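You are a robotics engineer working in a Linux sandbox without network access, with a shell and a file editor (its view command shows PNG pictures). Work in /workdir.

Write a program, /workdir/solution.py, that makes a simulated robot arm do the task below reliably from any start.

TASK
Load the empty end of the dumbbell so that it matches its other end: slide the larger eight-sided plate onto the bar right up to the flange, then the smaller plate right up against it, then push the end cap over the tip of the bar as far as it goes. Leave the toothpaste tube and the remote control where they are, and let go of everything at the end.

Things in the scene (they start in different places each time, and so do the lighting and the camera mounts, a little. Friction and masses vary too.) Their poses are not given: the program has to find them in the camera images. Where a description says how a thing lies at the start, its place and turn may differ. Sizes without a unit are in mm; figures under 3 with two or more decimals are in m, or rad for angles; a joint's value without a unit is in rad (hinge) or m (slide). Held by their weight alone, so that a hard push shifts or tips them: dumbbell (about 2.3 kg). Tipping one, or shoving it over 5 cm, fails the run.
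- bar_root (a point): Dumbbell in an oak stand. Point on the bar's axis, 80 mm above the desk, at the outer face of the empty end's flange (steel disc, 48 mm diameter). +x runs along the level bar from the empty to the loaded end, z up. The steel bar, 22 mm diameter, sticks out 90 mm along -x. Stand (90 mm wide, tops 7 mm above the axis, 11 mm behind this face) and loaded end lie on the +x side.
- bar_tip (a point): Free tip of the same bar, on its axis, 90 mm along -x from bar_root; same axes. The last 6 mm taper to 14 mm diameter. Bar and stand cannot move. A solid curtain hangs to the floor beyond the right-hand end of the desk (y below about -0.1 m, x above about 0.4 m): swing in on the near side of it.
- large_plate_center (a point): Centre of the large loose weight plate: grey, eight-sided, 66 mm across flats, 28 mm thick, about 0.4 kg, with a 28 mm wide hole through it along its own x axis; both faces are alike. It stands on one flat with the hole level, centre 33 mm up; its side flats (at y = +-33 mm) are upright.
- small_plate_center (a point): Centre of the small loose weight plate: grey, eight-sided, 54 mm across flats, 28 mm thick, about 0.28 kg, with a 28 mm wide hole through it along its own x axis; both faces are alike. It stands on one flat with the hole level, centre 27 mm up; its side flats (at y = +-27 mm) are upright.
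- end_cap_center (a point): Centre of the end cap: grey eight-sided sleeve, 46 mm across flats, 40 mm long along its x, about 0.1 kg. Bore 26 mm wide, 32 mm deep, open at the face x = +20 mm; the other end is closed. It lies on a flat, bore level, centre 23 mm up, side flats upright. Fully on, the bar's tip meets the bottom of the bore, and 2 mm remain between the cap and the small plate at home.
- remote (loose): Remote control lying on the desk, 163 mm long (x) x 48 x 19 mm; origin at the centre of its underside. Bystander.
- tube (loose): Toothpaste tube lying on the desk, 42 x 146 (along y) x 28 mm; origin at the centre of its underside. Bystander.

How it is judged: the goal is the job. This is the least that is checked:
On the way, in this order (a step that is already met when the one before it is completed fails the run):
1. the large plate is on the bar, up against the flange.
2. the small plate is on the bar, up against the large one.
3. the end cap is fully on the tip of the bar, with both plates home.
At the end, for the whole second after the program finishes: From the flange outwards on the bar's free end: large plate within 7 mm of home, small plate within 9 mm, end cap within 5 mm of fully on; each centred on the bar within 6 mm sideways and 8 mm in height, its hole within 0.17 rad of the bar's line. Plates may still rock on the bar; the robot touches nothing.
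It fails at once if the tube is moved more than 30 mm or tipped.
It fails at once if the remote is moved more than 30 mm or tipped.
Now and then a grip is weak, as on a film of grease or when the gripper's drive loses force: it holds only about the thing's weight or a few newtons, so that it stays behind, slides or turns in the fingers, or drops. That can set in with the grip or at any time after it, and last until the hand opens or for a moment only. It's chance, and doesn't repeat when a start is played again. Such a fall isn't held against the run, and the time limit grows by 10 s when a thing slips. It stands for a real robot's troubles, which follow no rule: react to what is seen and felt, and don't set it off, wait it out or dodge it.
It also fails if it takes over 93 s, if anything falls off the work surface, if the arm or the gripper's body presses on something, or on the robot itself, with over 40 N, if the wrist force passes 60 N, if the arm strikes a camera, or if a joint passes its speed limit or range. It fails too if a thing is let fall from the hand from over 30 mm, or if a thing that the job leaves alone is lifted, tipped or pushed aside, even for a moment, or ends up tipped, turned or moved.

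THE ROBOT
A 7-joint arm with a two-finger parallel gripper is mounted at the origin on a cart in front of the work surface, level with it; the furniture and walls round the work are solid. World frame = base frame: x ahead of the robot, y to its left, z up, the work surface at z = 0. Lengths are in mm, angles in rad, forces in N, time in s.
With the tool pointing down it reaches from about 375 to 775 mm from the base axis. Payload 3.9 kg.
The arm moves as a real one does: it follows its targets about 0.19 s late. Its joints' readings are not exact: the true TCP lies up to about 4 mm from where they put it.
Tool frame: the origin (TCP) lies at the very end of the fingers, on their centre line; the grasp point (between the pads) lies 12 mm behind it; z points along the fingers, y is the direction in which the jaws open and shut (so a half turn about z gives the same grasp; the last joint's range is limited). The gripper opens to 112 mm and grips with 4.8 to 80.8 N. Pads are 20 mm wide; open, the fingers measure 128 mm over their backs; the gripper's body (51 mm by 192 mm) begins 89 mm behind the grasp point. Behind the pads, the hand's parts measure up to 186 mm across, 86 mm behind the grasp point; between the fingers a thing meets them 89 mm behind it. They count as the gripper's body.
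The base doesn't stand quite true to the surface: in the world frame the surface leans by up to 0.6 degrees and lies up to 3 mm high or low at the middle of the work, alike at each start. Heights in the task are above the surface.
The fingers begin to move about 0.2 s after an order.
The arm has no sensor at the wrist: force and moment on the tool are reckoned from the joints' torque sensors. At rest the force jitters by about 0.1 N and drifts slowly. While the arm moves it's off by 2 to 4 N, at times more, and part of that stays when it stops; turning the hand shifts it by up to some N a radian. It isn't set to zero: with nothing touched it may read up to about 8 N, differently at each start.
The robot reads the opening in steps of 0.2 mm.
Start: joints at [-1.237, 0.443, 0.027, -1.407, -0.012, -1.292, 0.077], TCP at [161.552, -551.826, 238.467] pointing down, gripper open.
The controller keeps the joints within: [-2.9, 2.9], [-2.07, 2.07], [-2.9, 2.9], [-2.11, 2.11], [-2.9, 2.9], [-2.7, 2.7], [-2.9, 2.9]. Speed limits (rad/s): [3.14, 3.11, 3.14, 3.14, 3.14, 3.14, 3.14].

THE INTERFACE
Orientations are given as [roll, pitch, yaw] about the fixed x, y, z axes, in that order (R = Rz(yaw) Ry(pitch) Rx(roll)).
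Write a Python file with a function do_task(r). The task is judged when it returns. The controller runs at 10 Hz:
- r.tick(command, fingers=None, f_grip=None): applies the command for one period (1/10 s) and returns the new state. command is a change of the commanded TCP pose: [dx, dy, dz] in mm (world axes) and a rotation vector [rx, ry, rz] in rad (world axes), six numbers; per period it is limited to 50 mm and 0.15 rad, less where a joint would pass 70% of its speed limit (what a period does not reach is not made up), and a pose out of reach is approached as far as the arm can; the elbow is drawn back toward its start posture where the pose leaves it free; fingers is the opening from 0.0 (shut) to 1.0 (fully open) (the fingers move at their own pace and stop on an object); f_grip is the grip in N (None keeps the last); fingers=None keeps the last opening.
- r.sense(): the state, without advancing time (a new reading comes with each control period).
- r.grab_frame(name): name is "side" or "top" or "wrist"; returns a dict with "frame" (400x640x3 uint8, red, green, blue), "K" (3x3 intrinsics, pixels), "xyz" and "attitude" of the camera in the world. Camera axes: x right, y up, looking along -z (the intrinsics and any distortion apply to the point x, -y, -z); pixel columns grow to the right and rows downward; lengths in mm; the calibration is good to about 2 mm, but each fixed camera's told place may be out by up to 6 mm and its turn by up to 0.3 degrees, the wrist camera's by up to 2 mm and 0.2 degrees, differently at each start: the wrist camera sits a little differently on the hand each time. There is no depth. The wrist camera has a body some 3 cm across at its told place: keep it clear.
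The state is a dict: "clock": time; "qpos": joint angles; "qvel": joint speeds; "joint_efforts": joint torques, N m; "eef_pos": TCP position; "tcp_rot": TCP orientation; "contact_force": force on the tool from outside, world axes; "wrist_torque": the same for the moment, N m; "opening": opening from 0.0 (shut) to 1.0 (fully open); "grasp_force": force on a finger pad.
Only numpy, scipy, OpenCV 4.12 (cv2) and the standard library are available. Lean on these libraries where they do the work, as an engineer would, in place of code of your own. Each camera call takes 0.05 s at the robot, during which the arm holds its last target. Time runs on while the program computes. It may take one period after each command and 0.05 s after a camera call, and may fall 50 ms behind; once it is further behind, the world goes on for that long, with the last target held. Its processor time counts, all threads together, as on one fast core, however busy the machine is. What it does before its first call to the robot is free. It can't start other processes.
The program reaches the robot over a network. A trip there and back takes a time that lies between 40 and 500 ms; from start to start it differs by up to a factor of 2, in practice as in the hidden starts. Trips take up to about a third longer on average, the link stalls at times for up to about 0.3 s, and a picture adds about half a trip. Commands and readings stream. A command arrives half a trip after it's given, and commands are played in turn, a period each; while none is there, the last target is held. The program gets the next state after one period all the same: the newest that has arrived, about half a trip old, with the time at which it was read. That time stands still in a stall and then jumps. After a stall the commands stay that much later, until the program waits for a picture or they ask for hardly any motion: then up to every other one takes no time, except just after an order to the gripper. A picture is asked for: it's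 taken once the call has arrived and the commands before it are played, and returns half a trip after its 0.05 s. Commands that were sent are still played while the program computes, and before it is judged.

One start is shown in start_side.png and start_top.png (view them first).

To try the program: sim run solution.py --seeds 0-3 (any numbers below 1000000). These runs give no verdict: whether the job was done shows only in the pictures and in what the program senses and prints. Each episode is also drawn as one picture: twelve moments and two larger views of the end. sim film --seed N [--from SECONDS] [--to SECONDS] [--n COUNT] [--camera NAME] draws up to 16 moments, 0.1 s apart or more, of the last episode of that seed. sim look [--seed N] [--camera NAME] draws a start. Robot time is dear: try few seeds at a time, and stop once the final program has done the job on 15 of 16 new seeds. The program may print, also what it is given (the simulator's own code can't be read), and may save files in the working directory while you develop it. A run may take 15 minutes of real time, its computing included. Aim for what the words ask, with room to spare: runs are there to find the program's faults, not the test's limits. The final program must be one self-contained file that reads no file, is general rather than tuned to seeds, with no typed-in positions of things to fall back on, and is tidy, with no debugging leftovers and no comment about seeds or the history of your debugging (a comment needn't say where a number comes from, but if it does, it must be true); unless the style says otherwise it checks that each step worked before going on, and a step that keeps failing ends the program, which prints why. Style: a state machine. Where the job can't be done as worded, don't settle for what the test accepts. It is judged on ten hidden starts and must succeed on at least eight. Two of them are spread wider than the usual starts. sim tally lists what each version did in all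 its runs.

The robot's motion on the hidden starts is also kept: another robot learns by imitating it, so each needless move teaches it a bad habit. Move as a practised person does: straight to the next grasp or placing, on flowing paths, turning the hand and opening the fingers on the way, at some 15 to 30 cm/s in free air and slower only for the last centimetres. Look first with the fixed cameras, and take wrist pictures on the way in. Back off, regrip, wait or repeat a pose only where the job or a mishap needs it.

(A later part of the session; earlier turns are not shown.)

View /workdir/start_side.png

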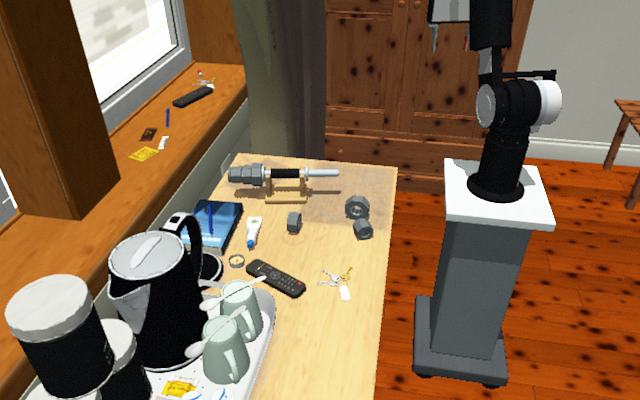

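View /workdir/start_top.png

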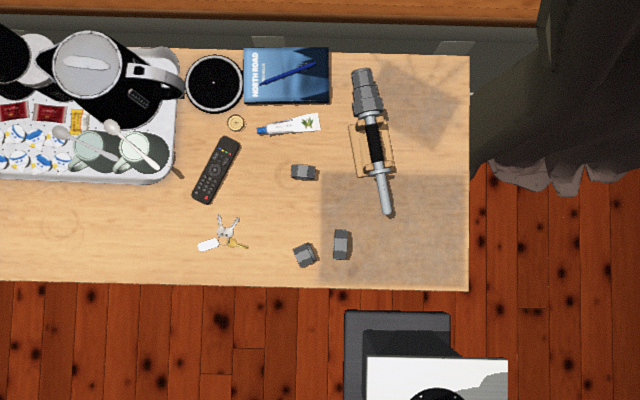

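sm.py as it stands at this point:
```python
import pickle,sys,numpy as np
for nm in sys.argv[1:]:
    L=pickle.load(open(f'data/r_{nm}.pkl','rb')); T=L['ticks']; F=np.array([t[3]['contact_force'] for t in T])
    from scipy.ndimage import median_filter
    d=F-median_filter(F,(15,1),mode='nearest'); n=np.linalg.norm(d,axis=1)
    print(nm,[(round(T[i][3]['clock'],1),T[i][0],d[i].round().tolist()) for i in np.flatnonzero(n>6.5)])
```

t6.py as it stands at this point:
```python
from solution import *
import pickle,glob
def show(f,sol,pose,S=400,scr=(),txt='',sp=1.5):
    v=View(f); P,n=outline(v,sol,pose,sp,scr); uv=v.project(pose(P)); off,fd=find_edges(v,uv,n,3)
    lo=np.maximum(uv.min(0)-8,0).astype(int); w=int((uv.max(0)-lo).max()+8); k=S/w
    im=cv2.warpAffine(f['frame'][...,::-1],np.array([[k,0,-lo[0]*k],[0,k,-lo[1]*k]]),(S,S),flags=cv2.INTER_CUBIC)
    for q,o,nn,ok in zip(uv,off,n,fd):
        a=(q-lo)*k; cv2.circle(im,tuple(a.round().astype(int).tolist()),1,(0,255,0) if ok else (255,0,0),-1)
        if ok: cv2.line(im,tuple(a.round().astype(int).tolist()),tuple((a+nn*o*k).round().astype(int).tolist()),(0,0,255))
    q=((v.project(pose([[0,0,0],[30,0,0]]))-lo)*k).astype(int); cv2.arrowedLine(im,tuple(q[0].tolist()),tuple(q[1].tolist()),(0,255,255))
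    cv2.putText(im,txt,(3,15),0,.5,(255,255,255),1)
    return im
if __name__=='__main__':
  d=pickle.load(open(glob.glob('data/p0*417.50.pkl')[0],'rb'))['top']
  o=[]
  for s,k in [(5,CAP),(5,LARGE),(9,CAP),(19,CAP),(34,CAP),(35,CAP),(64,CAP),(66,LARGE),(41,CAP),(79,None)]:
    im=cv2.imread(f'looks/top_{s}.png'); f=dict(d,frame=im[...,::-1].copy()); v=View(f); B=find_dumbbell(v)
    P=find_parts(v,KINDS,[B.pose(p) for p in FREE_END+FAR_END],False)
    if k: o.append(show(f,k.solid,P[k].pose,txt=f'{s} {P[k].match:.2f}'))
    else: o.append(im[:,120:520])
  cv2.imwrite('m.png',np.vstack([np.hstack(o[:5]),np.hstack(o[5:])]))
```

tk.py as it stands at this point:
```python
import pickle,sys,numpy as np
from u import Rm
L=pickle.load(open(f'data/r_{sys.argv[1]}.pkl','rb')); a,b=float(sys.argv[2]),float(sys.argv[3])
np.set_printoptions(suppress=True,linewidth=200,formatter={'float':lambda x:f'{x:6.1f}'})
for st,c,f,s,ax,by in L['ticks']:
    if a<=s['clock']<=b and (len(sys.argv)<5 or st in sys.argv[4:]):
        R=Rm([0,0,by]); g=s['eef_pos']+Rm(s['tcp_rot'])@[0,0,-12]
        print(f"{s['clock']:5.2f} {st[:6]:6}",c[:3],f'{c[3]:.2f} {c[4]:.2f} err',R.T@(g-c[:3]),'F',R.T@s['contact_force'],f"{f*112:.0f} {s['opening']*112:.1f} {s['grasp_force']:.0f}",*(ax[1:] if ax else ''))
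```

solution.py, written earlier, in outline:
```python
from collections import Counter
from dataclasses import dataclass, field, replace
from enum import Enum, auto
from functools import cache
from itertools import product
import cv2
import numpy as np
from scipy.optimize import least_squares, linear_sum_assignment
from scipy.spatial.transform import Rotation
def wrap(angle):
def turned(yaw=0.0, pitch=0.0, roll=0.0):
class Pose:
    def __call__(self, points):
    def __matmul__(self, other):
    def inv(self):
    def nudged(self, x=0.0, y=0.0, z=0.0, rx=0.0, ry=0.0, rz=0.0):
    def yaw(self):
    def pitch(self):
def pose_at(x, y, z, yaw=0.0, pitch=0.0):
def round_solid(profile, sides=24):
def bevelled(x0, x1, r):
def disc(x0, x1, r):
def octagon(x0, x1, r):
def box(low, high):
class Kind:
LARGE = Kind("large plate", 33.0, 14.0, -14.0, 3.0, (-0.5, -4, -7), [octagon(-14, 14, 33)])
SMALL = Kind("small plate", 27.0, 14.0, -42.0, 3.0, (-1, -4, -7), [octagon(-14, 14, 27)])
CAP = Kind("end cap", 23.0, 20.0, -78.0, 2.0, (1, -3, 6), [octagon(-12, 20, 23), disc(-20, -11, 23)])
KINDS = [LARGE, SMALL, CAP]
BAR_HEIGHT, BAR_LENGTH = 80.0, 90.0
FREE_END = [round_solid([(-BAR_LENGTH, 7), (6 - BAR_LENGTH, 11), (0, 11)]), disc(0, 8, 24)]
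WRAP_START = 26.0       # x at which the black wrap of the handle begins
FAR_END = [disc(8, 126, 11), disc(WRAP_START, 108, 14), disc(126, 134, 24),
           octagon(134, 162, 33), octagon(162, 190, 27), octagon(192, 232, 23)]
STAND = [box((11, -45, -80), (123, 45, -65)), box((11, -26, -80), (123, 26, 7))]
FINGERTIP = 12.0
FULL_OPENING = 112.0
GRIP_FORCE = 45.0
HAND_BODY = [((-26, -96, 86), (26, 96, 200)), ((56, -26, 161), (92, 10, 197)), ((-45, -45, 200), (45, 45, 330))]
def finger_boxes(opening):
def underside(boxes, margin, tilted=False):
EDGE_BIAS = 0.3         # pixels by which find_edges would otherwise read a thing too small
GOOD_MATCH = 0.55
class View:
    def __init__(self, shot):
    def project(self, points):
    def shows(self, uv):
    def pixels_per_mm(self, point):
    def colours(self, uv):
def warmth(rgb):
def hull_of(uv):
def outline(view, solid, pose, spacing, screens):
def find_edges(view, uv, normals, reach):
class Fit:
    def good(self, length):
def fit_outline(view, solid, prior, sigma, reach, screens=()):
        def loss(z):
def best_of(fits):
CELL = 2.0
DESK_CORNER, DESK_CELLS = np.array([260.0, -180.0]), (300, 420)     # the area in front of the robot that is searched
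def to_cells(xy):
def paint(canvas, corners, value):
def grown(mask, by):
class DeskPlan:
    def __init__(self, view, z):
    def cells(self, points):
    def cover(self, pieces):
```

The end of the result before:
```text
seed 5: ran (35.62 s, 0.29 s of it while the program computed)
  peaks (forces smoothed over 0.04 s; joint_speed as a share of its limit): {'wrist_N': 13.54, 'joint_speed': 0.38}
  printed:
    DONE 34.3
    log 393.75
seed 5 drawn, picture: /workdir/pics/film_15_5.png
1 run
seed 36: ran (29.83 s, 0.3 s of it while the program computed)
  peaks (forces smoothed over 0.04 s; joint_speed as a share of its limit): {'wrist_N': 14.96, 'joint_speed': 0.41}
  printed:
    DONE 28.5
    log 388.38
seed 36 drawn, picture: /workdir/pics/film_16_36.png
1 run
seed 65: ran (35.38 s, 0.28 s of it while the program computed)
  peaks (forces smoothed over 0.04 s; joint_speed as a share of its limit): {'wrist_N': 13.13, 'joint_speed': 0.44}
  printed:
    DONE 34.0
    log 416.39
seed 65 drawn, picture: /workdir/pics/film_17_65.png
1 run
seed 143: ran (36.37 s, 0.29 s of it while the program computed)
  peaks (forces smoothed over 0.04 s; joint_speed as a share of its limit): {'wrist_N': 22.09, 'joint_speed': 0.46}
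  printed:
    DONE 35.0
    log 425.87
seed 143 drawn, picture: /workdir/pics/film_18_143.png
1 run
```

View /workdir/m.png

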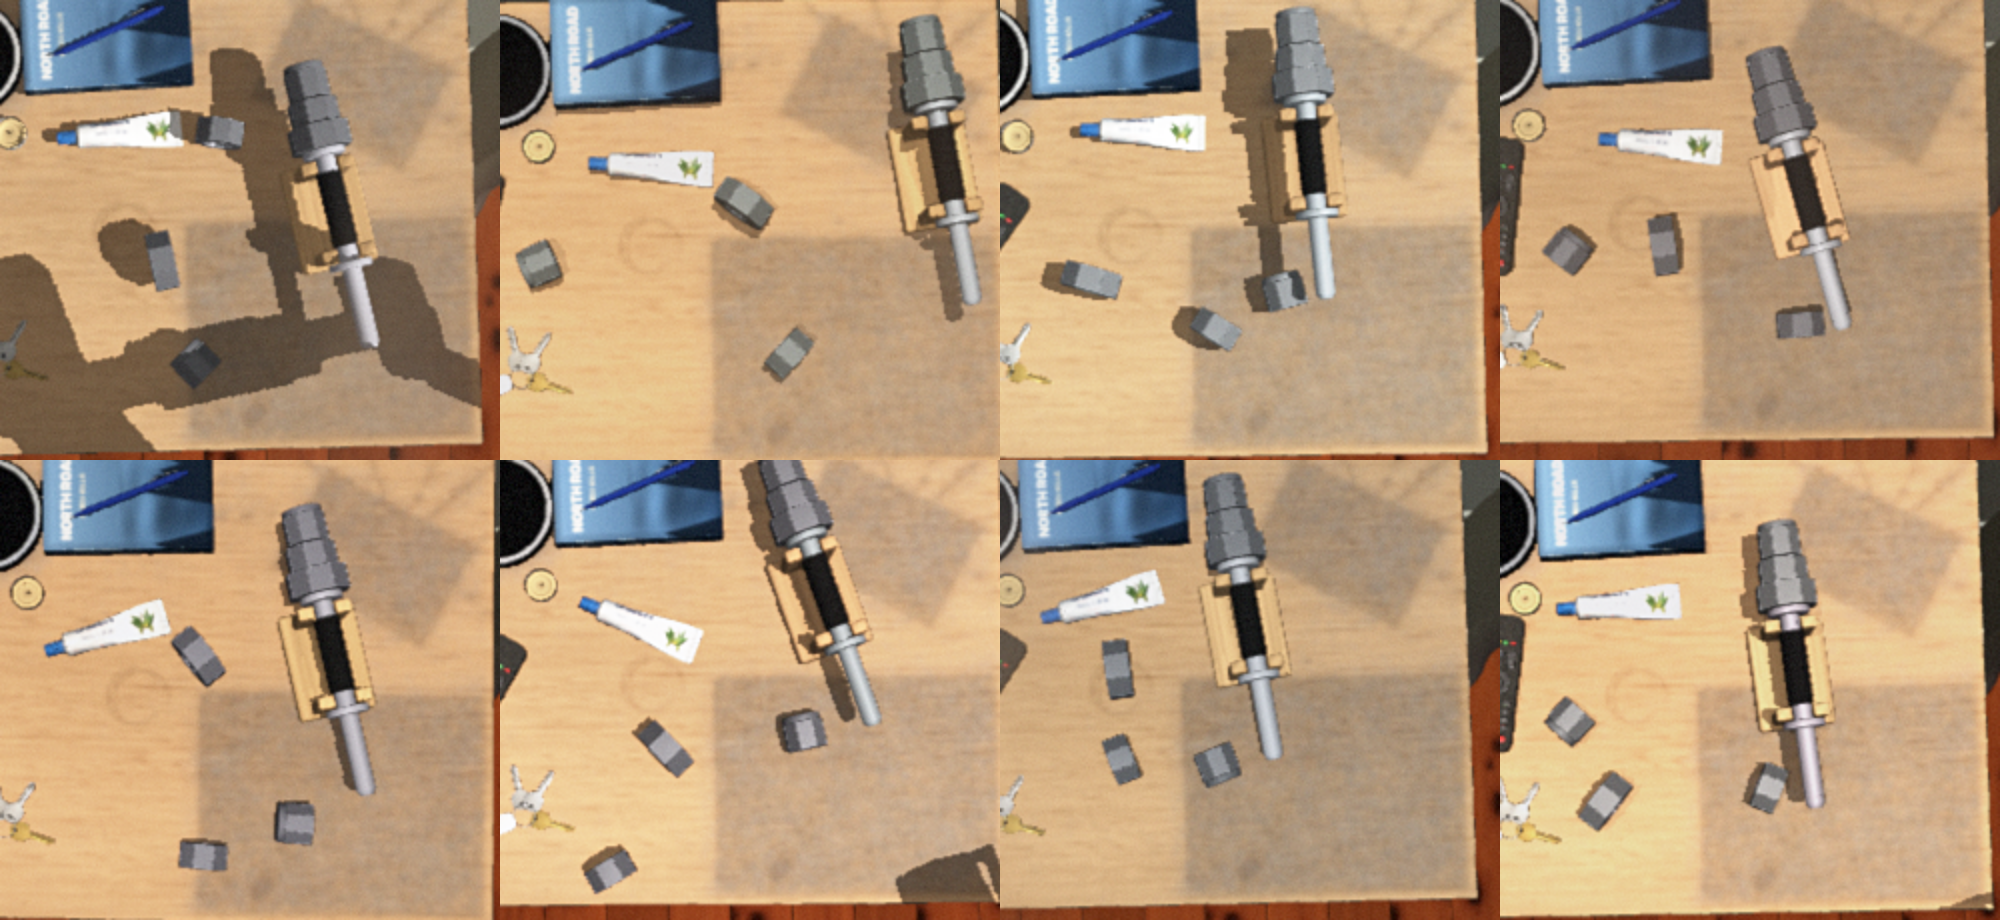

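```bash
cd /workdir; cat > ev.py <<'E'
import pickle,sys
for n in sys.argv[1:]: print('\n'.join(pickle.load(open(f'data/r_{n}.pkl','rb'))['ev']))
E
python3 sm.py 393.75 388.38 416.39 425.87; python3 ev.py 425.87 416.39 | grep -v -E "measure_held|in_hand"; sim run dev.py --seeds 10-17 | grep -v drawn
```

```text
393.75 [(7.6, 'set_down', [-1.0, 1.0, 7.0]), (25.6, 'release', [-7.0, -1.0, 0.0]), (29.4, 'grip', [-4.0, -1.0, 18.0]), (29.5, 'carry', [-2.0, -1.0, 12.0]), (29.6, 'carry', [-0.0, -0.0, 8.0])]
388.38 [(23.0, 'grip', [-5.0, -2.0, 17.0]), (23.1, 'carry', [-3.0, -2.0, 14.0]), (23.2, 'carry', [-1.0, -1.0, 9.0]), (27.5, 'release', [-7.0, -1.0, 2.0])]
416.39 [(6.2, 'set_down', [4.0, 0.0, 10.0]), (19.8, 'grip', [-2.0, -0.0, 6.0]), (19.9, 'carry', [-3.0, -1.0, 11.0]), (20.0, 'carry', [-3.0, -0.0, 14.0]), (23.4, 'release', [-7.0, -1.0, 0.0])]
425.87 [(8.7, 'set_down', [-6.0, 0.0, 23.0]), (12.1, 'carry', [-2.0, -0.0, 7.0]), (12.2, 'carry', [-3.0, -0.0, 10.0])]
0.0 survey large plate
2.3 reach small plate
     measure_bar  False [(0.97, 38)] [516.2 139.8  80. ] yaw 0.260 pitch -0.000 roll 0.000
     measure_loose small plate True [(0.81, 132)] [434.7 162.2  24.6] yaw 0.091 pitch -0.000 roll 0.000
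     grasp [433.83 172.12  38.13  -1.48   0.  ] open 46.0 False
4.1 grip small plate
5.5 set_down small plate
9.5 reach large plate
     measure_loose large plate True [(0.84, 194)] [529.2 323.1  24.5] yaw 1.699 pitch -0.000 roll 0.000
     measure_loose small plate True [(0.76, 179)] [447.9 233.1  24.1] yaw 0.579 pitch -0.000 roll 0.000
     measure_loose end cap False [(0.0, 0), (0.0, 0), (0.0, 0), (0.0, 0)] [526.  432.4  20.6] yaw 2.468 pitch -0.000 roll 0.000
     grasp [529.1  323.59  23.51  -1.44   0.  ] open 84.0 True
10.6 grip large plate
12.0 carry large plate
     measure_bar  True [(0.99, 181)] [517.5 141.3  78.7] yaw 0.276 pitch -0.000 roll 0.000
14.3 thread large plate
17.0 release large plate
     measure_hung  True [(0.94, 133)] [-14.7  -1.5  -2.6] yaw 0.001 pitch -0.011 roll 0.000 bar [518.2 141.5  78.7]
18.0 reach small plate
     measure_loose small plate True [(0.79, 174)] [444.  232.5  21.9] yaw 0.608 pitch -0.000 roll 0.000
     grasp [443.13 231.88  27.9    0.61   0.  ] open 72.0 True
19.0 grip small plate
20.5 carry small plate
     measure_bar  True [(0.99, 145)] [518.4 141.2  78.9] yaw 0.281 pitch -0.000 roll 0.000
22.3 thread small plate
24.8 release small plate
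     measure_hung  True [(0.98, 82)] [-43.1  -0.7  -3.3] yaw -0.003 pitch -0.001 roll -0.028 bar [518.4 141.2  78.9]
25.7 reach end cap
     measure_loose end cap True [(0.91, 166)] [524.8 431.1  16. ] yaw 2.475 pitch -0.000 roll 0.000
     grasp [524.03 431.7   14.97   2.47   0.  ] open 64.0 True
27.8 grip end cap
29.5 carry end cap
     measure_bar  True [(0.99, 87)] [518.7 141.4  79.9] yaw 0.280 pitch -0.000 roll 0.000
32.0 thread end cap
33.9 release end cap
     measure_hung  True [(0.91, 116)] [-77.9  -1.1  -2.6] yaw -0.015 pitch -0.026 roll -0.067 bar [519.  141.4  79.9]
0.0 survey large plate
2.3 reach end cap
     measure_bar  True [(0.94, 100)] [568.1 136.3  82.1] yaw 0.098 pitch -0.000 roll 0.000
     measure_loose end cap True [(0.96, 112)] [491.3 170.   21.1] yaw -2.878 pitch -0.000 roll 0.000
     measure_loose small plate False [(0.0, 0)] [447.1 249.7  29.1] yaw 2.594 pitch -0.000 roll 0.000
     grasp [491.26 169.96  32.61  -1.31   0.  ] open 58.0 False
4.1 grip end cap
5.6 set_down end cap
9.8 reach large plate
     measure_loose large plate True [(0.96, 208)] [504.1 390.7  35.8] yaw 2.873 pitch -0.000 roll 0.000
     measure_loose small plate True [(0.97, 202)] [448.8 248.2  28. ] yaw 2.593 pitch -0.000 roll 0.000
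     measure_loose end cap True [(0.91, 200)] [531.9 240.2  24.6] yaw -2.649 pitch -0.000 roll 0.000
     grasp [ 5.0360e+02  3.9084e+02  3.4780e+01 -2.7000e-01  0.0000e+00] open 84.0 True
11.2 grip large plate
12.5 carry large plate
     measure_bar  True [(0.98, 183)] [569.  136.9  82. ] yaw 0.104 pitch -0.000 roll 0.000
14.1 thread large plate
16.3 release large plate
     measure_hung  True [(0.95, 130)] [-14.2  -1.3  -2.9] yaw -0.000 pitch -0.005 roll -0.116 bar [568.7 136.9  82. ]
17.2 reach small plate
     measure_loose small plate True [(0.95, 178)] [446.9 249.3  27.3] yaw 2.581 pitch -0.000 roll 0.000
     measure_loose end cap True [(0.96, 176)] [530.  241.1  22.8] yaw -2.645 pitch -0.000 roll 0.000
     grasp [446.02 249.84  26.25  -0.56   0.  ] open 72.0 True
18.4 grip small plate
19.8 carry small plate
     measure_bar  True [(0.99, 148)] [568.9 137.4  81.9] yaw 0.107 pitch -0.000 roll 0.000
20.9 thread small plate
23.2 release small plate
     measure_hung  True [(0.98, 82)] [-42.6  -0.3  -3.2] yaw 0.002 pitch 0.004 roll -0.047 bar [568.6 137.3  81.9]
24.1 reach end cap
     measure_loose end cap True [(0.9, 166)] [529.7 239.7  21.9] yaw -2.652 pitch -0.000 roll 0.000
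     grasp [528.8  239.19  30.05  -2.65   0.  ] open 64.0 True
26.8 grip end cap
28.4 carry end cap
     measure_bar  True [(0.99, 91)] [568.8 137.5  81.6] yaw 0.109 pitch -0.000 roll 0.000
31.1 thread end cap
32.9 release end cap
     measure_hung  True [(0.94, 117)] [-78.6   0.3  -2.3] yaw -0.013 pitch -0.045 roll 0.002 bar [568.5 137.5  81.6]
seed 10: ran (28.59 s, 0.28 s of it while the program computed)
  peaks (forces smoothed over 0.04 s; joint_speed as a share of its limit): {'wrist_N': 6.94, 'joint_speed': 0.57}
  printed:
    DONE 27.2
    log 406.34
seed 11: ran (28.68 s, 0.38 s of it while the program computed)
  peaks (forces smoothed over 0.04 s; joint_speed as a share of its limit): {'wrist_N': 16.75, 'joint_speed': 0.42}
  printed:
    DONE 27.3
    log 394.85
seed 12: ran (30.79 s, 0.28 s of it while the program computed)
  peaks (forces smoothed over 0.04 s; joint_speed as a share of its limit): {'wrist_N': 16.92, 'joint_speed': 0.31}
  printed:
    DONE 29.4
    log 398.32
seed 13: ran (29.13 s, 0.26 s of it while the program computed)
  peaks (forces smoothed over 0.04 s; joint_speed as a share of its limit): {'wrist_N': 8.13, 'joint_speed': 0.43}
  printed:
    DONE 27.8
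    log 417.63
seed 14: ran (30.45 s, 0.25 s of it while the program computed)
  peaks (forces smoothed over 0.04 s; joint_speed as a share of its limit): {'wrist_N': 20.75, 'joint_speed': 0.59}
  printed:
    DONE 29.1
    log 393.68
seed 15: ran (36.2 s, 0.5 s of it while the program computed)
  peaks (forces smoothed over 0.04 s; joint_speed as a share of its limit): {'wrist_N': 8.75, 'joint_speed': 0.58}
  printed:
    DONE 34.8
    log 397.44
seed 16: ran (29.87 s, 0.33 s of it while the program computed)
  peaks (forces smoothed over 0.04 s; joint_speed as a share of its limit): {'wrist_N': 17.71, 'joint_speed': 0.48}
  printed:
    DONE 28.5
    log 391.19
seed 17: ran (30.15 s, 0.32 s of it while the program computed)
  peaks (forces smoothed over 0.04 s; joint_speed as a share of its limit): {'wrist_N': 23.11, 'joint_speed': 0.51}
  printed:
    DONE 28.8
    log 414.61
8 run
```

```bash
cd /workdir; python3 ev.py 397.44 | head -40; cat > t8.py <<'E'
from solution import *
from t6 import show
import pickle,sys
o=[]
for nm in sys.argv[1:]:
  L=pickle.load(open(f'data/r_{nm}.pkl','rb')); seen=set()
  for k,sol,pr,po,m,l,scr,sg,re in L['fits']:
    if k>1 and m>.55 and l>100 and (k,len(sol),sol[0].max()) not in seen:
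        seen.add((k,len(sol),sol[0].max())); o.append(show(L['pics'][k][2],sol,Pose(*po),400,scr,f'{k} {m:.2f} z{po[1][2]:.1f}',3))
o=o[:15]; o+=[o[0]*0]*(-len(o)%5)
cv2.imwrite('m.png',np.vstack([np.hstack(o[i:i+5]) for i in range(0,len(o),5)]))
E
python3 t8.py 425.87
```

View /workdir/m.png

```text
0.0 survey large plate
2.4 reach large plate
     measure_bar  False [(0.46, 290)] [530.3  38.3  80. ] yaw 0.019 pitch -0.000 roll 0.000
     measure_loose large plate True [(0.74, 206)] [386.  366.4  27.3] yaw 1.012 pitch -0.000 roll 0.000
     measure_loose end cap False [(0.0, 0), (0.0, 0), (0.0, 0), (0.0, 0)] [535.3 345.9  17.3] yaw -0.196 pitch -0.000 roll 0.000
     grasp [386.27 366.81  26.29  -2.13   0.  ] open 84.0 True
4.9 grip large plate
     in_hand [0.8 0.  0.9] opening 65.6
7.9 carry large plate
     measure_held  True [(0.84, 153)] [5.3 1.4 7.4] yaw -0.010 pitch 0.013 roll -0.003
     measure_bar  True [(0.98, 180)] [532.1  40.   79.4] yaw 0.037 pitch -0.000 roll 0.000
10.1 thread large plate
13.4 release large plate
     measure_hung  True [(0.95, 131)] [-14.4  -0.2  -1.5] yaw -0.009 pitch -0.009 roll -0.006 bar [531.6  40.   79.4]
14.4 reach small plate
     measure_loose small plate True [(0.84, 174)] [545.1 156.5  23.6] yaw 0.868 pitch -0.000 roll 0.000
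     grasp [544.48 155.69  22.64   0.87   0.  ] open 72.0 True
15.7 grip small plate
     in_hand [0.2 0.  0.1] opening 53.8
18.5 carry small plate
     measure_held  True [(0.94, 121)] [-1.9  1.5  4.1] yaw -0.001 pitch 0.006 roll 0.001
     measure_bar  True [(0.99, 145)] [531.6  40.3  78.7] yaw 0.031 pitch -0.000 roll 0.000
20.5 thread small plate
23.4 release small plate
     measure_hung  True [(0.95, 83)] [-43.1  -0.4  -1.9] yaw 0.006 pitch -0.005 roll -0.007 bar [531.9  40.3  78.7]
24.4 reach end cap
     measure_loose end cap True [(0.77, 154), (0.67, 156), (0.73, 154), (0.66, 160)] [531.9 349.3  16.1] yaw -0.202 pitch -0.000 roll 0.000
     grasp [ 5.3284e+02  3.4912e+02  1.5050e+01 -2.0000e-01  0.0000e+00] open 64.0 True
26.0 grip end cap
     in_hand [-0.5 -0.   0. ] opening 45.7
29.2 carry end cap
     measure_held  True [(0.89, 130)] [2.6 1.5 5.9] yaw -0.002 pitch 0.044 roll 0.001
     measure_bar  True [(0.72, 89), (0.0, 86), (0.64, 86), (0.73, 89), (0.65, 84)] [530.8  42.8  80.6] yaw 0.083 pitch -0.000 roll 0.000
31.0 thread end cap
33.6 release end cap
     measure_hung  True [(0.93, 119)] [-79.    0.5  -2.1] yaw -0.017 pitch -0.042 roll 0.090 bar [530.8  42.8  80.6]
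```

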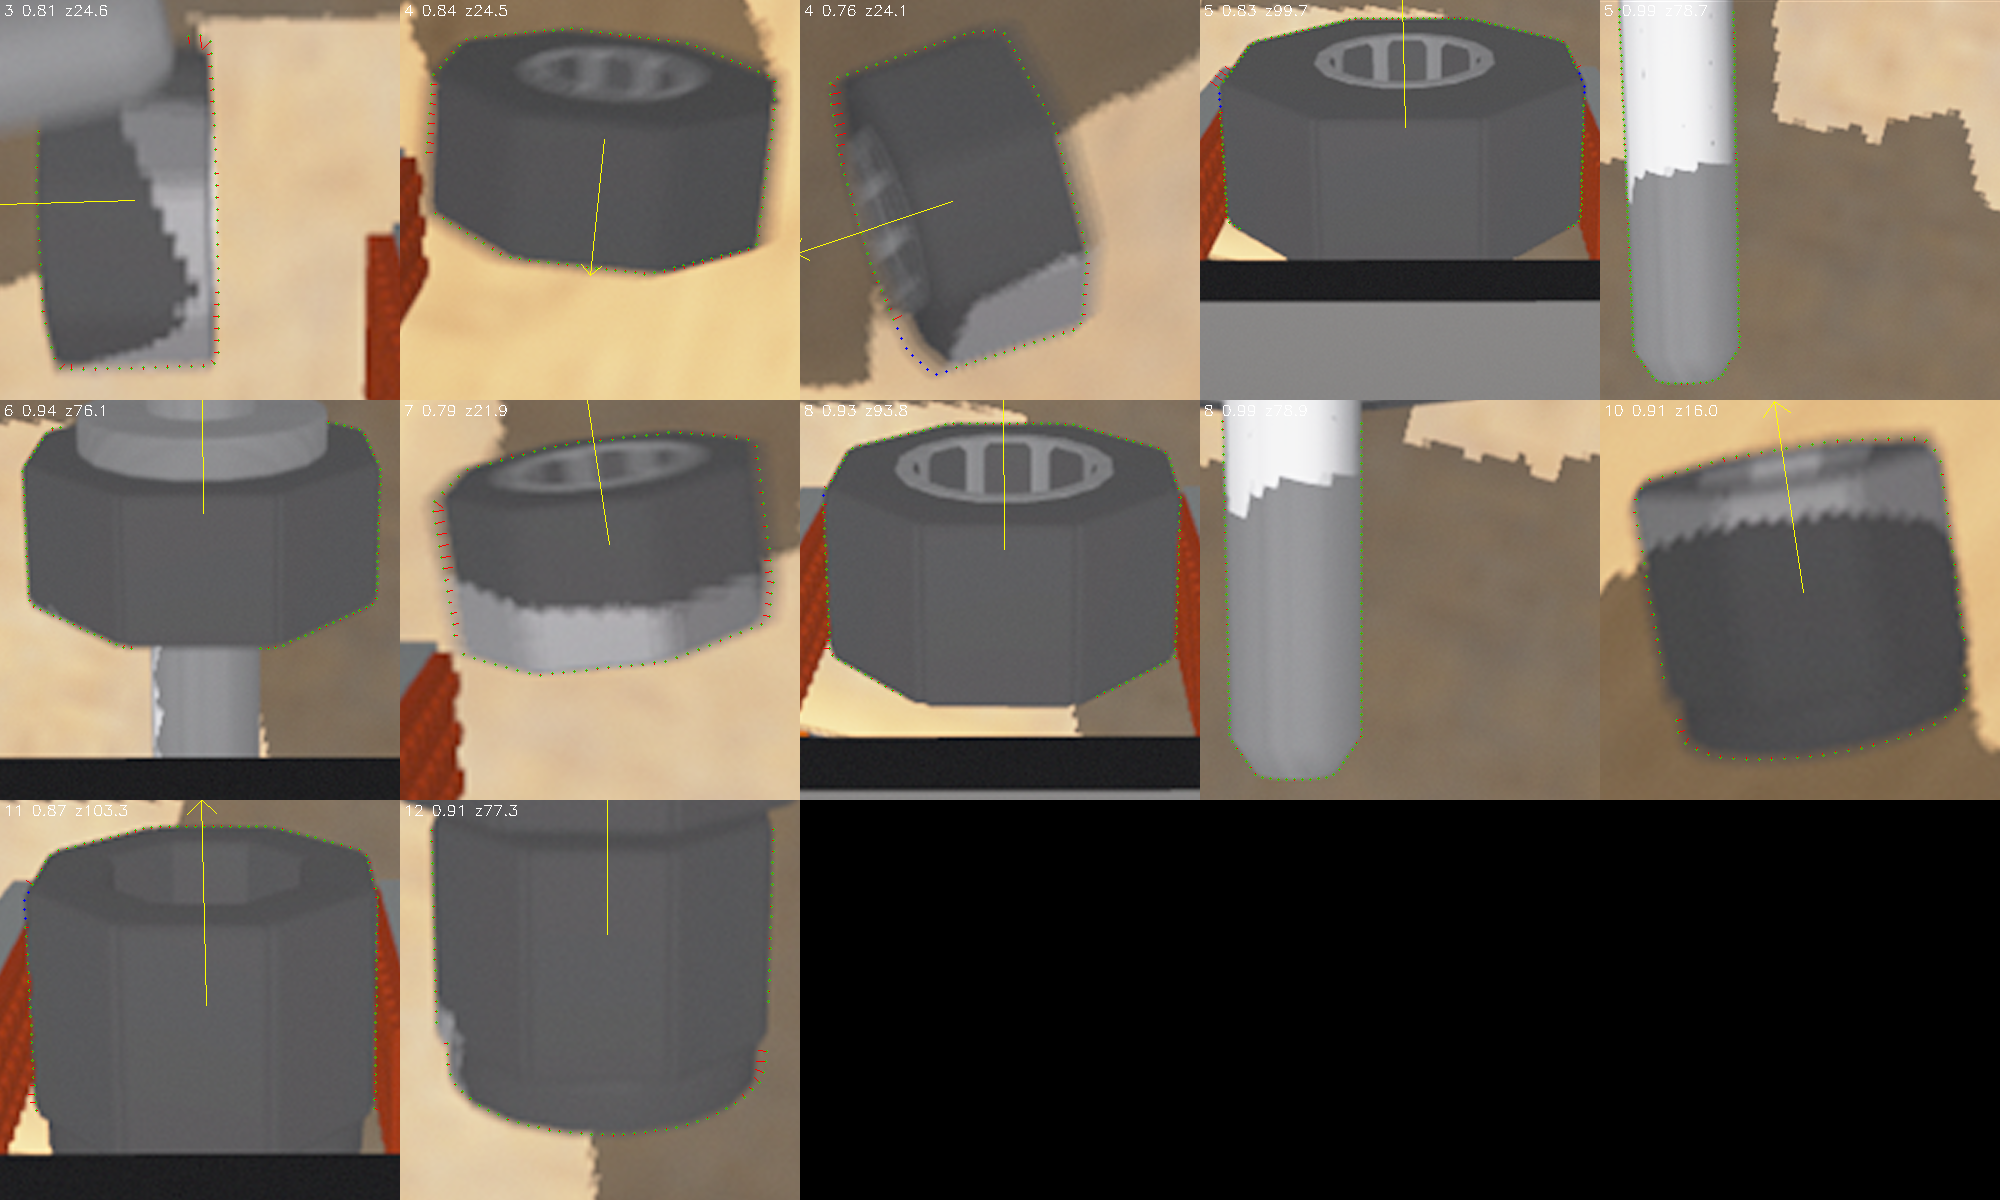

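```bash
cd /workdir; python3 tk.py 397.44 4.2 13.6; python3 tk.py 397.44 27 29.3
```

```text
 4.22 reach  [ 384.6  308.4  150.6] -2.11 -0.00 err [  -1.6  -73.6   38.8] F [  -0.1   -1.8    0.6] 84 84.1 0
 4.33 reach  [ 384.6  335.2  135.1] -2.13 -0.00 err [  -2.5  -69.9   42.1] F [  -0.9   -1.7    0.7] 84 84.1 0
 4.42 reach  [ 384.6  354.5  123.2] -2.15 -0.00 err [  -2.6  -63.8   39.7] F [  -0.3   -2.3    0.9] 84 84.1 0
 4.53 reach  [ 384.6  363.1  117.7] -2.16 -0.00 err [  -2.5  -48.8   30.1] F [   0.2   -1.9    1.2] 84 84.1 0
 4.76 reach  [ 385.4  365.5  116.5] -2.15 -0.00 err [  -4.3  -14.4    8.8] F [   2.0   -0.4   -0.6] 84 84.1 0
 4.86 reach  [ 386.3  366.8  112.5] -2.13 -0.00 err [  -4.3  -10.8   10.8] F [   2.2   -0.2   -0.1] 84 84.1 0
 4.96 grip   [ 386.3  366.8  103.5] -2.13 -0.00 err [  -2.3   -7.7   18.0] F [   1.1   -0.7    1.9] 84 84.1 0
 5.06 grip   [ 386.3  366.8   91.1] -2.13 -0.00 err [  -0.6   -6.0   26.4] F [   1.1   -2.5    2.3] 84 84.1 0
 5.16 grip   [ 386.3  366.8   78.1] -2.13 -0.00 err [   1.8   -3.7   32.9] F [   1.7   -1.8    2.7] 84 84.1 0
 5.26 grip   [ 386.3  366.8   65.2] -2.13 -0.00 err [   2.6   -3.2   35.4] F [   2.2   -1.9    1.5] 84 84.1 0
 5.36 grip   [ 386.3  366.8   52.2] -2.13 -0.00 err [   0.7   -3.1   35.1] F [  -0.1   -2.5    0.1] 84 84.1 0
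 5.46 grip   [ 386.3  366.8   39.7] -2.13 -0.00 err [  -0.6   -2.8   34.0] F [   0.3   -2.3    1.2] 84 84.1 0
 5.56 grip   [ 386.3  366.8   30.8] -2.13 -0.00 err [  -0.6   -3.2   29.9] F [  -0.5   -0.4    2.0] 84 84.1 0
 5.66 grip   [ 386.3  366.8   26.8] -2.13 -0.00 err [  -0.5   -3.8   21.5] F [   1.8   -1.1    0.3] 84 84.1 0
 5.76 grip   [ 386.3  366.8   26.3] -2.13 -0.00 err [  -0.6   -4.3   12.1] F [  -0.4   -1.6    1.3] 84 84.1 0
 5.86 grip   [ 386.3  366.8   26.3] -2.13 -0.00 err [  -0.6   -4.5    6.2] F [  -1.2   -2.6    0.6] 84 84.1 0
 5.96 grip   [ 386.3  366.8   26.3] -2.13 -0.00 err [  -0.4   -4.4    3.8] F [  -0.1   -3.3    0.9] 84 84.1 0
 6.06 grip   [ 386.3  366.8   26.3] -2.13 -0.00 err [  -0.2   -4.2    3.1] F [  -0.5   -2.6    1.0] 84 84.1 0
 6.16 grip   [ 386.3  366.8   26.3] -2.13 -0.00 err [  -0.2   -4.2    3.0] F [  -0.4   -2.4    1.2] 84 84.1 0
 6.26 grip   [ 386.3  366.8   26.3] -2.13 -0.00 err [  -0.2   -4.2    2.8] F [  -0.3   -2.2    1.3] 84 84.1 0
 6.36 grip   [ 386.3  366.8   26.3] -2.13 -0.00 err [  -0.3   -4.2    2.7] F [  -0.0   -2.4    1.2] 84 84.1 0
 6.46 grip   [ 386.3  366.8   26.3] -2.13 -0.00 err [  -0.3   -4.2    2.6] F [  -0.2   -2.2    1.0] 84 84.1 0
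 6.56 grip   [ 386.3  366.8   26.3] -2.13 -0.00 err [  -0.3   -4.3    2.5] F [   0.1   -2.1    1.0] 84 84.1 0
 6.66 grip   [ 386.3  366.8   26.3] -2.13 -0.00 err [  -0.3   -4.3    2.5] F [  -0.0   -2.1    1.2] 84 84.1 0
 6.76 grip   [ 386.3  366.8   26.3] -2.13 -0.00 err [  -0.4   -4.3    2.5] F [  -0.0   -2.1    1.1] 84 84.1 0
 6.86 grip   [ 386.3  367.5   25.9] -2.13 0.00 err [  -0.4   -4.9    2.9] F [   0.0   -1.9    1.2] 84 84.1 0
 6.96 grip   [ 386.5  370.4   24.2] -2.13 0.00 err [  -0.7   -7.9    4.5] F [   0.2   -2.0    1.2] 84 84.1 0
 7.06 grip   [ 386.6  371.1   23.8] -2.13 0.00 err [  -1.2   -8.7    4.1] F [   0.7   -2.0    1.8] 84 84.1 0
 7.16 grip   [ 386.6  371.1   23.8] -2.13 0.00 err [  -1.8   -8.7    2.2] F [   1.5   -3.3    1.3] 84 84.1 0
 7.26 grip   [ 386.6  371.1   23.8] -2.13 0.00 err [  -1.6   -7.9    1.3] F [   1.5   -3.3    1.3] 84 84.1 0
 7.36 grip   [ 386.6  371.1   23.8] -2.13 0.00 err [  -1.3   -5.9    1.4] F [   0.2   -2.3    1.1] 84 84.1 0
 7.46 grip   [ 386.6  371.1   23.9] -2.13 0.00 err [  -1.3   -4.4    1.7] F [  -0.1   -2.5    1.2] 54 84.1 0
 7.56 grip   [ 386.6  371.1   24.6] -2.13 0.00 err [  -1.0   -4.2    1.3] F [  -0.1   -2.0    1.8] 54 84.1 0
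 7.66 grip   [ 386.6  371.1   25.5] -2.13 0.00 err [  -0.7   -4.2    0.5] F [  -0.0   -1.8    1.9] 54 81.9 0
 7.76 grip   [ 386.6  371.1   26.2] -2.13 0.00 err [  -0.4   -4.1    0.1] F [  -0.3   -1.9    1.5] 54 71.5 0
 7.86 grip   [ 386.6  371.1   26.3] -2.13 0.00 err [  -0.2   -4.0    0.1] F [   0.3   -2.2   -1.7] 54 65.6 45
 7.96 carry  [ 386.6  371.1   27.4] -2.13 0.00 err [  -0.3   -4.0   -0.9] F [   0.2   -1.5   -2.7] 54 65.6 45
 8.06 carry  [ 386.6  370.3   35.3] -2.13 0.00 err [  -0.9   -3.9   -8.8] F [  -0.2   -1.7   -2.7] 54 65.6 45
 8.16 carry  [ 386.9  364.3   49.9] -2.09 0.00 err [  -1.5    1.7  -22.5] F [   0.4   -1.8   -3.3] 54 65.6 45
 8.26 carry  [ 387.7  350.8   64.4] -2.00 0.00 err [  -3.3   14.7  -31.2] F [   0.6   -0.3   -2.8] 54 65.6 45
 8.36 carry  [ 388.8  331.9   72.3] -1.88 0.00 err [  -2.4   31.4  -25.9] F [   0.0    0.4   -3.6] 54 65.6 45
 8.46 carry  [ 389.9  312.4   73.4] -1.75 0.00 err [   0.2   41.7  -12.6] F [   1.4   -0.2   -3.2] 54 65.6 45
 8.56 carry  [ 391.0  292.8   73.4] -1.63 0.00 err [   0.2   46.0   -2.9] F [   1.4    0.1   -2.2] 54 65.6 45
 8.66 carry  [ 392.0  273.2   73.4] -1.50 0.00 err [  -1.0   46.4    1.9] F [  -0.2   -1.3   -3.3] 54 65.6 45
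 8.76 carry  [ 393.1  253.7   73.4] -1.37 0.00 err [  -1.4   46.2    3.5] F [   0.1   -1.1   -3.1] 54 65.6 45
 8.86 carry  [ 394.2  234.1   73.4] -1.25 0.00 err [  -1.2   46.2    4.0] F [  -0.6    0.1   -3.0] 54 65.6 45
 8.96 carry  [ 395.3  214.5   73.4] -1.12 0.00 err [  -1.1   46.1    4.1] F [   0.1   -0.7   -3.3] 54 65.6 45
 9.06 carry  [ 396.4  195.0   73.4] -0.99 0.00 err [  -1.0   46.1    4.2] F [  -1.0    0.1   -2.7] 54 65.6 45
 9.16 carry  [ 397.5  175.4   73.4] -0.87 0.00 err [  -0.9   46.0    4.2] F [   0.7   -0.1   -2.5] 54 65.6 45
 9.26 carry  [ 398.6  155.8   73.4] -0.74 0.00 err [  -0.9   46.0    4.2] F [  -0.7   -0.3   -3.3] 54 65.6 45
 9.36 carry  [ 399.7  136.3   73.4] -0.61 0.00 err [  -0.8   46.0    4.2] F [  -0.9    0.3   -4.8] 54 65.6 45
 9.46 carry  [ 400.8  116.7   73.4] -0.49 0.00 err [  -0.7   45.9    4.2] F [  -2.3    0.3   -3.0] 54 65.6 45
 9.56 carry  [ 401.9   97.1   73.4] -0.36 0.00 err [  -0.6   46.0    4.2] F [  -1.4   -0.6   -3.7] 54 65.6 45
 9.66 carry  [ 403.0   77.6   73.4] -0.23 0.00 err [  -0.4   47.9    4.2] F [  -2.6    0.7   -4.7] 54 65.6 45
 9.76 carry  [ 404.1   58.8   73.4] -0.11 0.00 err [   0.1   47.2    4.2] F [  -2.5   -0.7   -3.6] 54 65.6 45
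 9.86 carry  [ 404.8   45.2   73.4] -0.02 0.00 err [   0.3   41.0    4.2] F [  -3.2    0.1   -3.2] 54 65.6 45
 9.96 carry  [ 405.2   39.2   73.4] 0.01 0.00 err [   0.8   28.3    4.2] F [  -2.0   -1.3   -2.1] 54 65.6 45
10.06 carry  [ 405.2   38.4   73.4] 0.02 0.00 err [   1.3   14.1    4.3] F [  -3.3   -0.3   -1.8] 54 65.6 45
10.30 thread [ 408.2   37.9   73.2] 0.02 0.00 err [  -1.2    0.4    4.8] F [  -2.9    0.2   -2.6] 54 65.6 45 [-120.0   18.0    5.7]
10.40 thread [ 413.4   34.8   72.2] 0.03 0.00 err [  -6.3    2.4    5.6] F [  -2.8    0.6   -3.8] 54 65.6 45 [-119.9    4.2    6.1]
10.50 thread [ 418.4   34.4   72.0] 0.04 -0.00 err [ -11.3    1.1    5.7] F [  -2.9    0.5   -3.3] 54 65.6 45 [-119.9    2.9    5.8]
10.60 thread [ 420.0   34.5   72.0] 0.04 -0.00 err [  -9.9   -1.6    4.8] F [  -2.6   -1.0   -3.3] 54 65.6 45 [-119.9    1.0    5.7]
10.70 thread [ 420.0   34.8   71.0] 0.04 -0.00 err [  -4.1   -3.4    4.8] F [  -1.8   -2.0   -4.6] 54 65.6 45 [-116.9   -1.6    4.8]
10.80 thread [ 420.0   35.4   70.3] 0.04 -0.00 err [  -1.3   -4.8    4.6] F [  -3.2   -0.1   -4.0] 54 65.6 45 [-111.1   -3.1    3.9]
10.90 thread [ 419.9   36.2   69.7] 0.04 -0.00 err [  -0.7   -6.2    4.2] F [  -4.0   -0.3   -3.7] 54 65.6 45 [-108.3   -3.8    2.9]
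11.00 thread [ 419.9   37.1   69.3] 0.04 -0.00 err [  -0.8   -8.0    3.8] F [  -4.3   -0.4   -3.2] 54 65.6 45 [-107.8   -4.5    1.9]
11.10 thread [ 419.9   38.1   69.1] 0.04 -0.00 err [  -0.9   -9.0    3.4] F [  -4.2   -1.1   -3.2] 54 65.6 45 [-107.8   -5.4    1.1]
11.20 thread [ 419.8   39.2   69.0] 0.04 -0.00 err [  -1.2   -8.5    3.0] F [  -3.7   -1.4   -2.8] 54 65.6 45 [-107.9   -5.3    0.5]
11.30 thread [ 419.8   39.5   69.0] 0.04 -0.00 err [  -1.4   -7.1    2.8] F [  -3.9   -2.4   -2.7] 54 65.6 45 [-108.2   -3.8    0.0]
11.40 thread [ 421.8   39.5   69.0] 0.04 -0.00 err [  -3.5   -5.6    2.5] F [  -3.4   -3.2   -3.2] 54 65.6 45 [-108.4   -2.0   -0.3]
11.50 thread [ 425.8   39.7   69.1] 0.04 -0.00 err [  -7.1   -4.8    2.4] F [  -3.0   -2.8   -3.4] 54 65.6 45 [-108.5   -0.6   -0.4]
11.60 thread [ 430.8   39.8   69.2] 0.04 -0.00 err [  -9.9   -4.3    2.4] F [  -3.8   -2.1   -2.5] 54 65.6 45 [-108.1    0.3   -0.5]
11.70 thread [ 437.8   39.9   69.3] 0.04 -0.00 err [ -12.5   -3.8    2.4] F [  -3.5   -1.9   -3.2] 54 65.6 45 [-105.9    0.7   -0.4]
11.80 thread [ 446.8   40.1   69.3] 0.04 -0.00 err [ -16.7   -2.9    2.4] F [  -1.9   -1.9   -3.5] 54 65.6 45 [-101.6    1.1   -0.3]
11.90 thread [ 455.8   40.0   69.4] 0.04 -0.00 err [ -20.2   -1.7    2.5] F [  -2.4   -0.6   -2.7] 54 65.6 45 [ -96.8    1.8   -0.2]
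12.00 thread [ 464.8   39.8   69.4] 0.04 -0.00 err [ -21.6   -1.9    2.6] F [  -3.8   -1.4   -2.5] 54 65.6 45 [ -91.2    2.6   -0.1]
12.10 thread [ 473.8   39.8   69.4] 0.04 -0.00 err [ -22.2   -3.5    2.6] F [  -4.4   -1.4   -2.7] 54 65.6 45 [ -83.6    1.9   -0.0]
12.20 thread [ 482.8   40.1   69.4] 0.04 -0.00 err [ -22.5   -4.4    2.6] F [  -2.9   -2.3   -1.2] 54 65.6 45 [ -75.2   -0.1    0.1]
12.30 thread [ 491.8   40.7   69.4] 0.04 -0.00 err [ -22.6   -4.3    2.4] F [  -3.0   -0.8   -3.3] 54 65.6 45 [ -66.5   -1.0   -0.0]
12.40 thread [ 500.8   41.2   69.4] 0.04 -0.00 err [ -22.7   -4.0    2.3] F [  -3.2    1.4   -2.1] 54 65.6 45 [ -57.6   -0.7   -0.2]
12.50 thread [ 505.8   41.4   69.5] 0.04 -0.00 err [ -18.6   -4.3    2.4] F [  -3.4   -1.5   -2.5] 54 65.6 45 [ -48.7   -0.3   -0.2]
12.60 thread [ 508.5   41.6   69.5] 0.04 -0.00 err [ -12.7   -4.3    2.3] F [  -2.3   -1.6   -1.9] 54 65.6 45 [ -39.6   -0.5   -0.2]
12.70 thread [ 510.0   41.7   69.5] 0.04 -0.00 err [  -8.1   -4.4    2.2] F [  -2.6   -2.7   -3.3] 54 65.6 45 [ -31.0   -0.4   -0.2]
12.80 thread [ 510.9   41.8   69.6] 0.04 -0.00 err [  -5.2   -4.4    2.1] F [  -1.9   -1.4   -4.6] 54 65.6 45 [ -24.9   -0.4   -0.3]
12.90 thread [ 511.8   42.0   69.6] 0.04 -0.00 err [  -3.7   -4.4    2.3] F [  -2.1   -1.6   -3.6] 54 65.6 45 [ -21.1   -0.4   -0.3]
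13.00 thread [ 512.7   42.0   69.7] 0.04 -0.00 err [  -3.1   -4.4    2.4] F [  -2.3   -1.4   -3.5] 54 65.6 45 [ -18.8   -0.3   -0.1]
13.10 thread [ 513.6   42.1   69.6] 0.04 -0.00 err [  -2.9   -4.3    2.5] F [  -1.9   -1.3   -2.7] 54 65.6 45 [ -17.3   -0.2    0.1]
13.20 thread [ 514.5   42.2   69.6] 0.04 -0.00 err [  -2.8   -4.2    2.6] F [  -2.2   -1.4   -2.7] 54 65.6 45 [ -16.2   -0.1    0.2]
13.30 thread [ 515.4   42.2   69.6] 0.04 -0.00 err [  -3.3   -4.3    2.5] F [  -3.9   -1.6   -3.0] 54 65.6 45 [ -15.1    0.0    0.2]
13.40 thread [ 516.3   42.2   69.5] 0.04 -0.00 err [  -4.2   -4.4    2.3] F [  -7.4   -1.3   -2.2] 54 65.6 45 [ -14.8   -0.0    0.1]
13.50 releas [ 513.1   42.1   69.5] 0.04 -0.00 err [  -0.9   -4.4    2.1] F [  -9.4   -0.7   -1.7] 84 65.6 45
13.60 releas [ 513.1   42.1   69.5] 0.04 -0.00 err [  -0.8   -4.4    1.9] F [  -9.8   -0.9   -1.9] 84 65.6 45
27.06 grip   [ 532.8  349.1   15.6] -0.20 0.00 err [  -1.6   -2.1   23.4] F [  -3.1   -0.1    1.4] 64 63.9 0
27.16 grip   [ 532.8  349.1   15.1] -0.20 0.00 err [  -2.3   -1.7   12.9] F [  -2.8   -1.2    0.7] 64 63.9 0
27.26 grip   [ 532.8  349.1   15.1] -0.20 0.00 err [  -2.0   -2.4    6.4] F [  -2.5    0.2    0.6] 64 63.9 0
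27.36 grip   [ 532.8  349.1   15.1] -0.20 0.00 err [  -1.3   -3.2    3.8] F [  -2.7    0.0    1.1] 64 63.9 0
27.46 grip   [ 532.8  349.1   15.1] -0.20 0.00 err [  -0.7   -3.7    3.2] F [  -2.8    0.4    1.6] 64 63.9 0
27.56 grip   [ 532.8  349.1   15.1] -0.20 0.00 err [  -0.4   -3.9    3.0] F [  -2.7    1.0    1.7] 64 63.9 0
27.66 grip   [ 532.8  349.1   15.1] -0.20 0.00 err [  -0.4   -4.1    2.7] F [  -2.9    1.0    1.7] 64 63.9 0
27.76 grip   [ 532.8  349.1   15.1] -0.20 0.00 err [  -0.5   -4.2    2.4] F [  -2.8    1.2    1.4] 64 63.9 0
27.86 grip   [ 532.8  349.1   15.1] -0.20 0.00 err [  -0.5   -4.3    2.3] F [  -3.1    1.2    1.5] 64 63.9 0
27.96 grip   [ 532.8  349.1   15.1] -0.20 0.00 err [  -0.6   -4.3    2.1] F [  -2.9    0.7    1.7] 64 63.9 0
28.06 grip   [ 532.8  349.1   15.1] -0.20 0.00 err [  -0.7   -4.4    1.9] F [  -2.7    0.9    2.0] 64 63.9 0
28.16 grip   [ 532.8  349.1   15.1] -0.20 0.00 err [  -0.7   -4.4    1.7] F [  -2.6    1.0    1.7] 64 63.9 0
28.26 grip   [ 532.9  349.8   14.8] -0.20 0.00 err [  -0.9   -5.1    1.8] F [  -2.7    0.7    1.6] 64 63.9 0
28.36 grip   [ 533.3  352.8   13.6] -0.20 0.00 err [  -1.4   -8.1    3.0] F [  -2.4    0.7    1.5] 64 63.9 0
28.46 grip   [ 533.4  353.5   13.3] -0.21 0.00 err [  -1.6   -8.3    3.1] F [  -3.0    0.2    1.1] 64 63.9 0
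28.56 grip   [ 533.4  353.5   13.3] -0.21 0.00 err [  -1.9   -7.6    3.1] F [  -3.2   -0.6    1.3] 64 63.9 0
28.66 grip   [ 533.4  353.5   13.3] -0.21 0.00 err [  -1.0   -6.3    3.1] F [  -3.6   -0.2    2.1] 64 63.9 0
28.76 grip   [ 533.4  353.5   13.4] -0.21 0.00 err [  -0.3   -5.1    2.7] F [  -3.3   -0.7    1.4] 34 63.9 0
28.86 grip   [ 533.4  353.5   14.1] -0.21 0.00 err [  -0.0   -4.5    1.8] F [  -2.7   -0.2    1.1] 34 63.9 0
28.96 grip   [ 533.4  353.5   15.0] -0.21 0.00 err [  -0.2   -4.1    0.9] F [  -2.9   -0.3    0.4] 34 62.0 0
29.06 grip   [ 533.4  353.5   15.7] -0.21 0.00 err [  -0.7   -4.1    0.3] F [  -3.3   -1.1   -0.1] 34 51.4 0
29.16 grip   [ 533.4  353.5   15.8] -0.21 0.00 err [  -1.1   -3.9    0.2] F [  -2.8   -1.0   -0.2] 34 45.7 45
29.26 carry  [ 533.4  353.5   16.7] -0.21 0.00 err [  -1.5   -3.7   -0.7] F [  -3.2   -1.0   -0.1] 34 45.7 45
```

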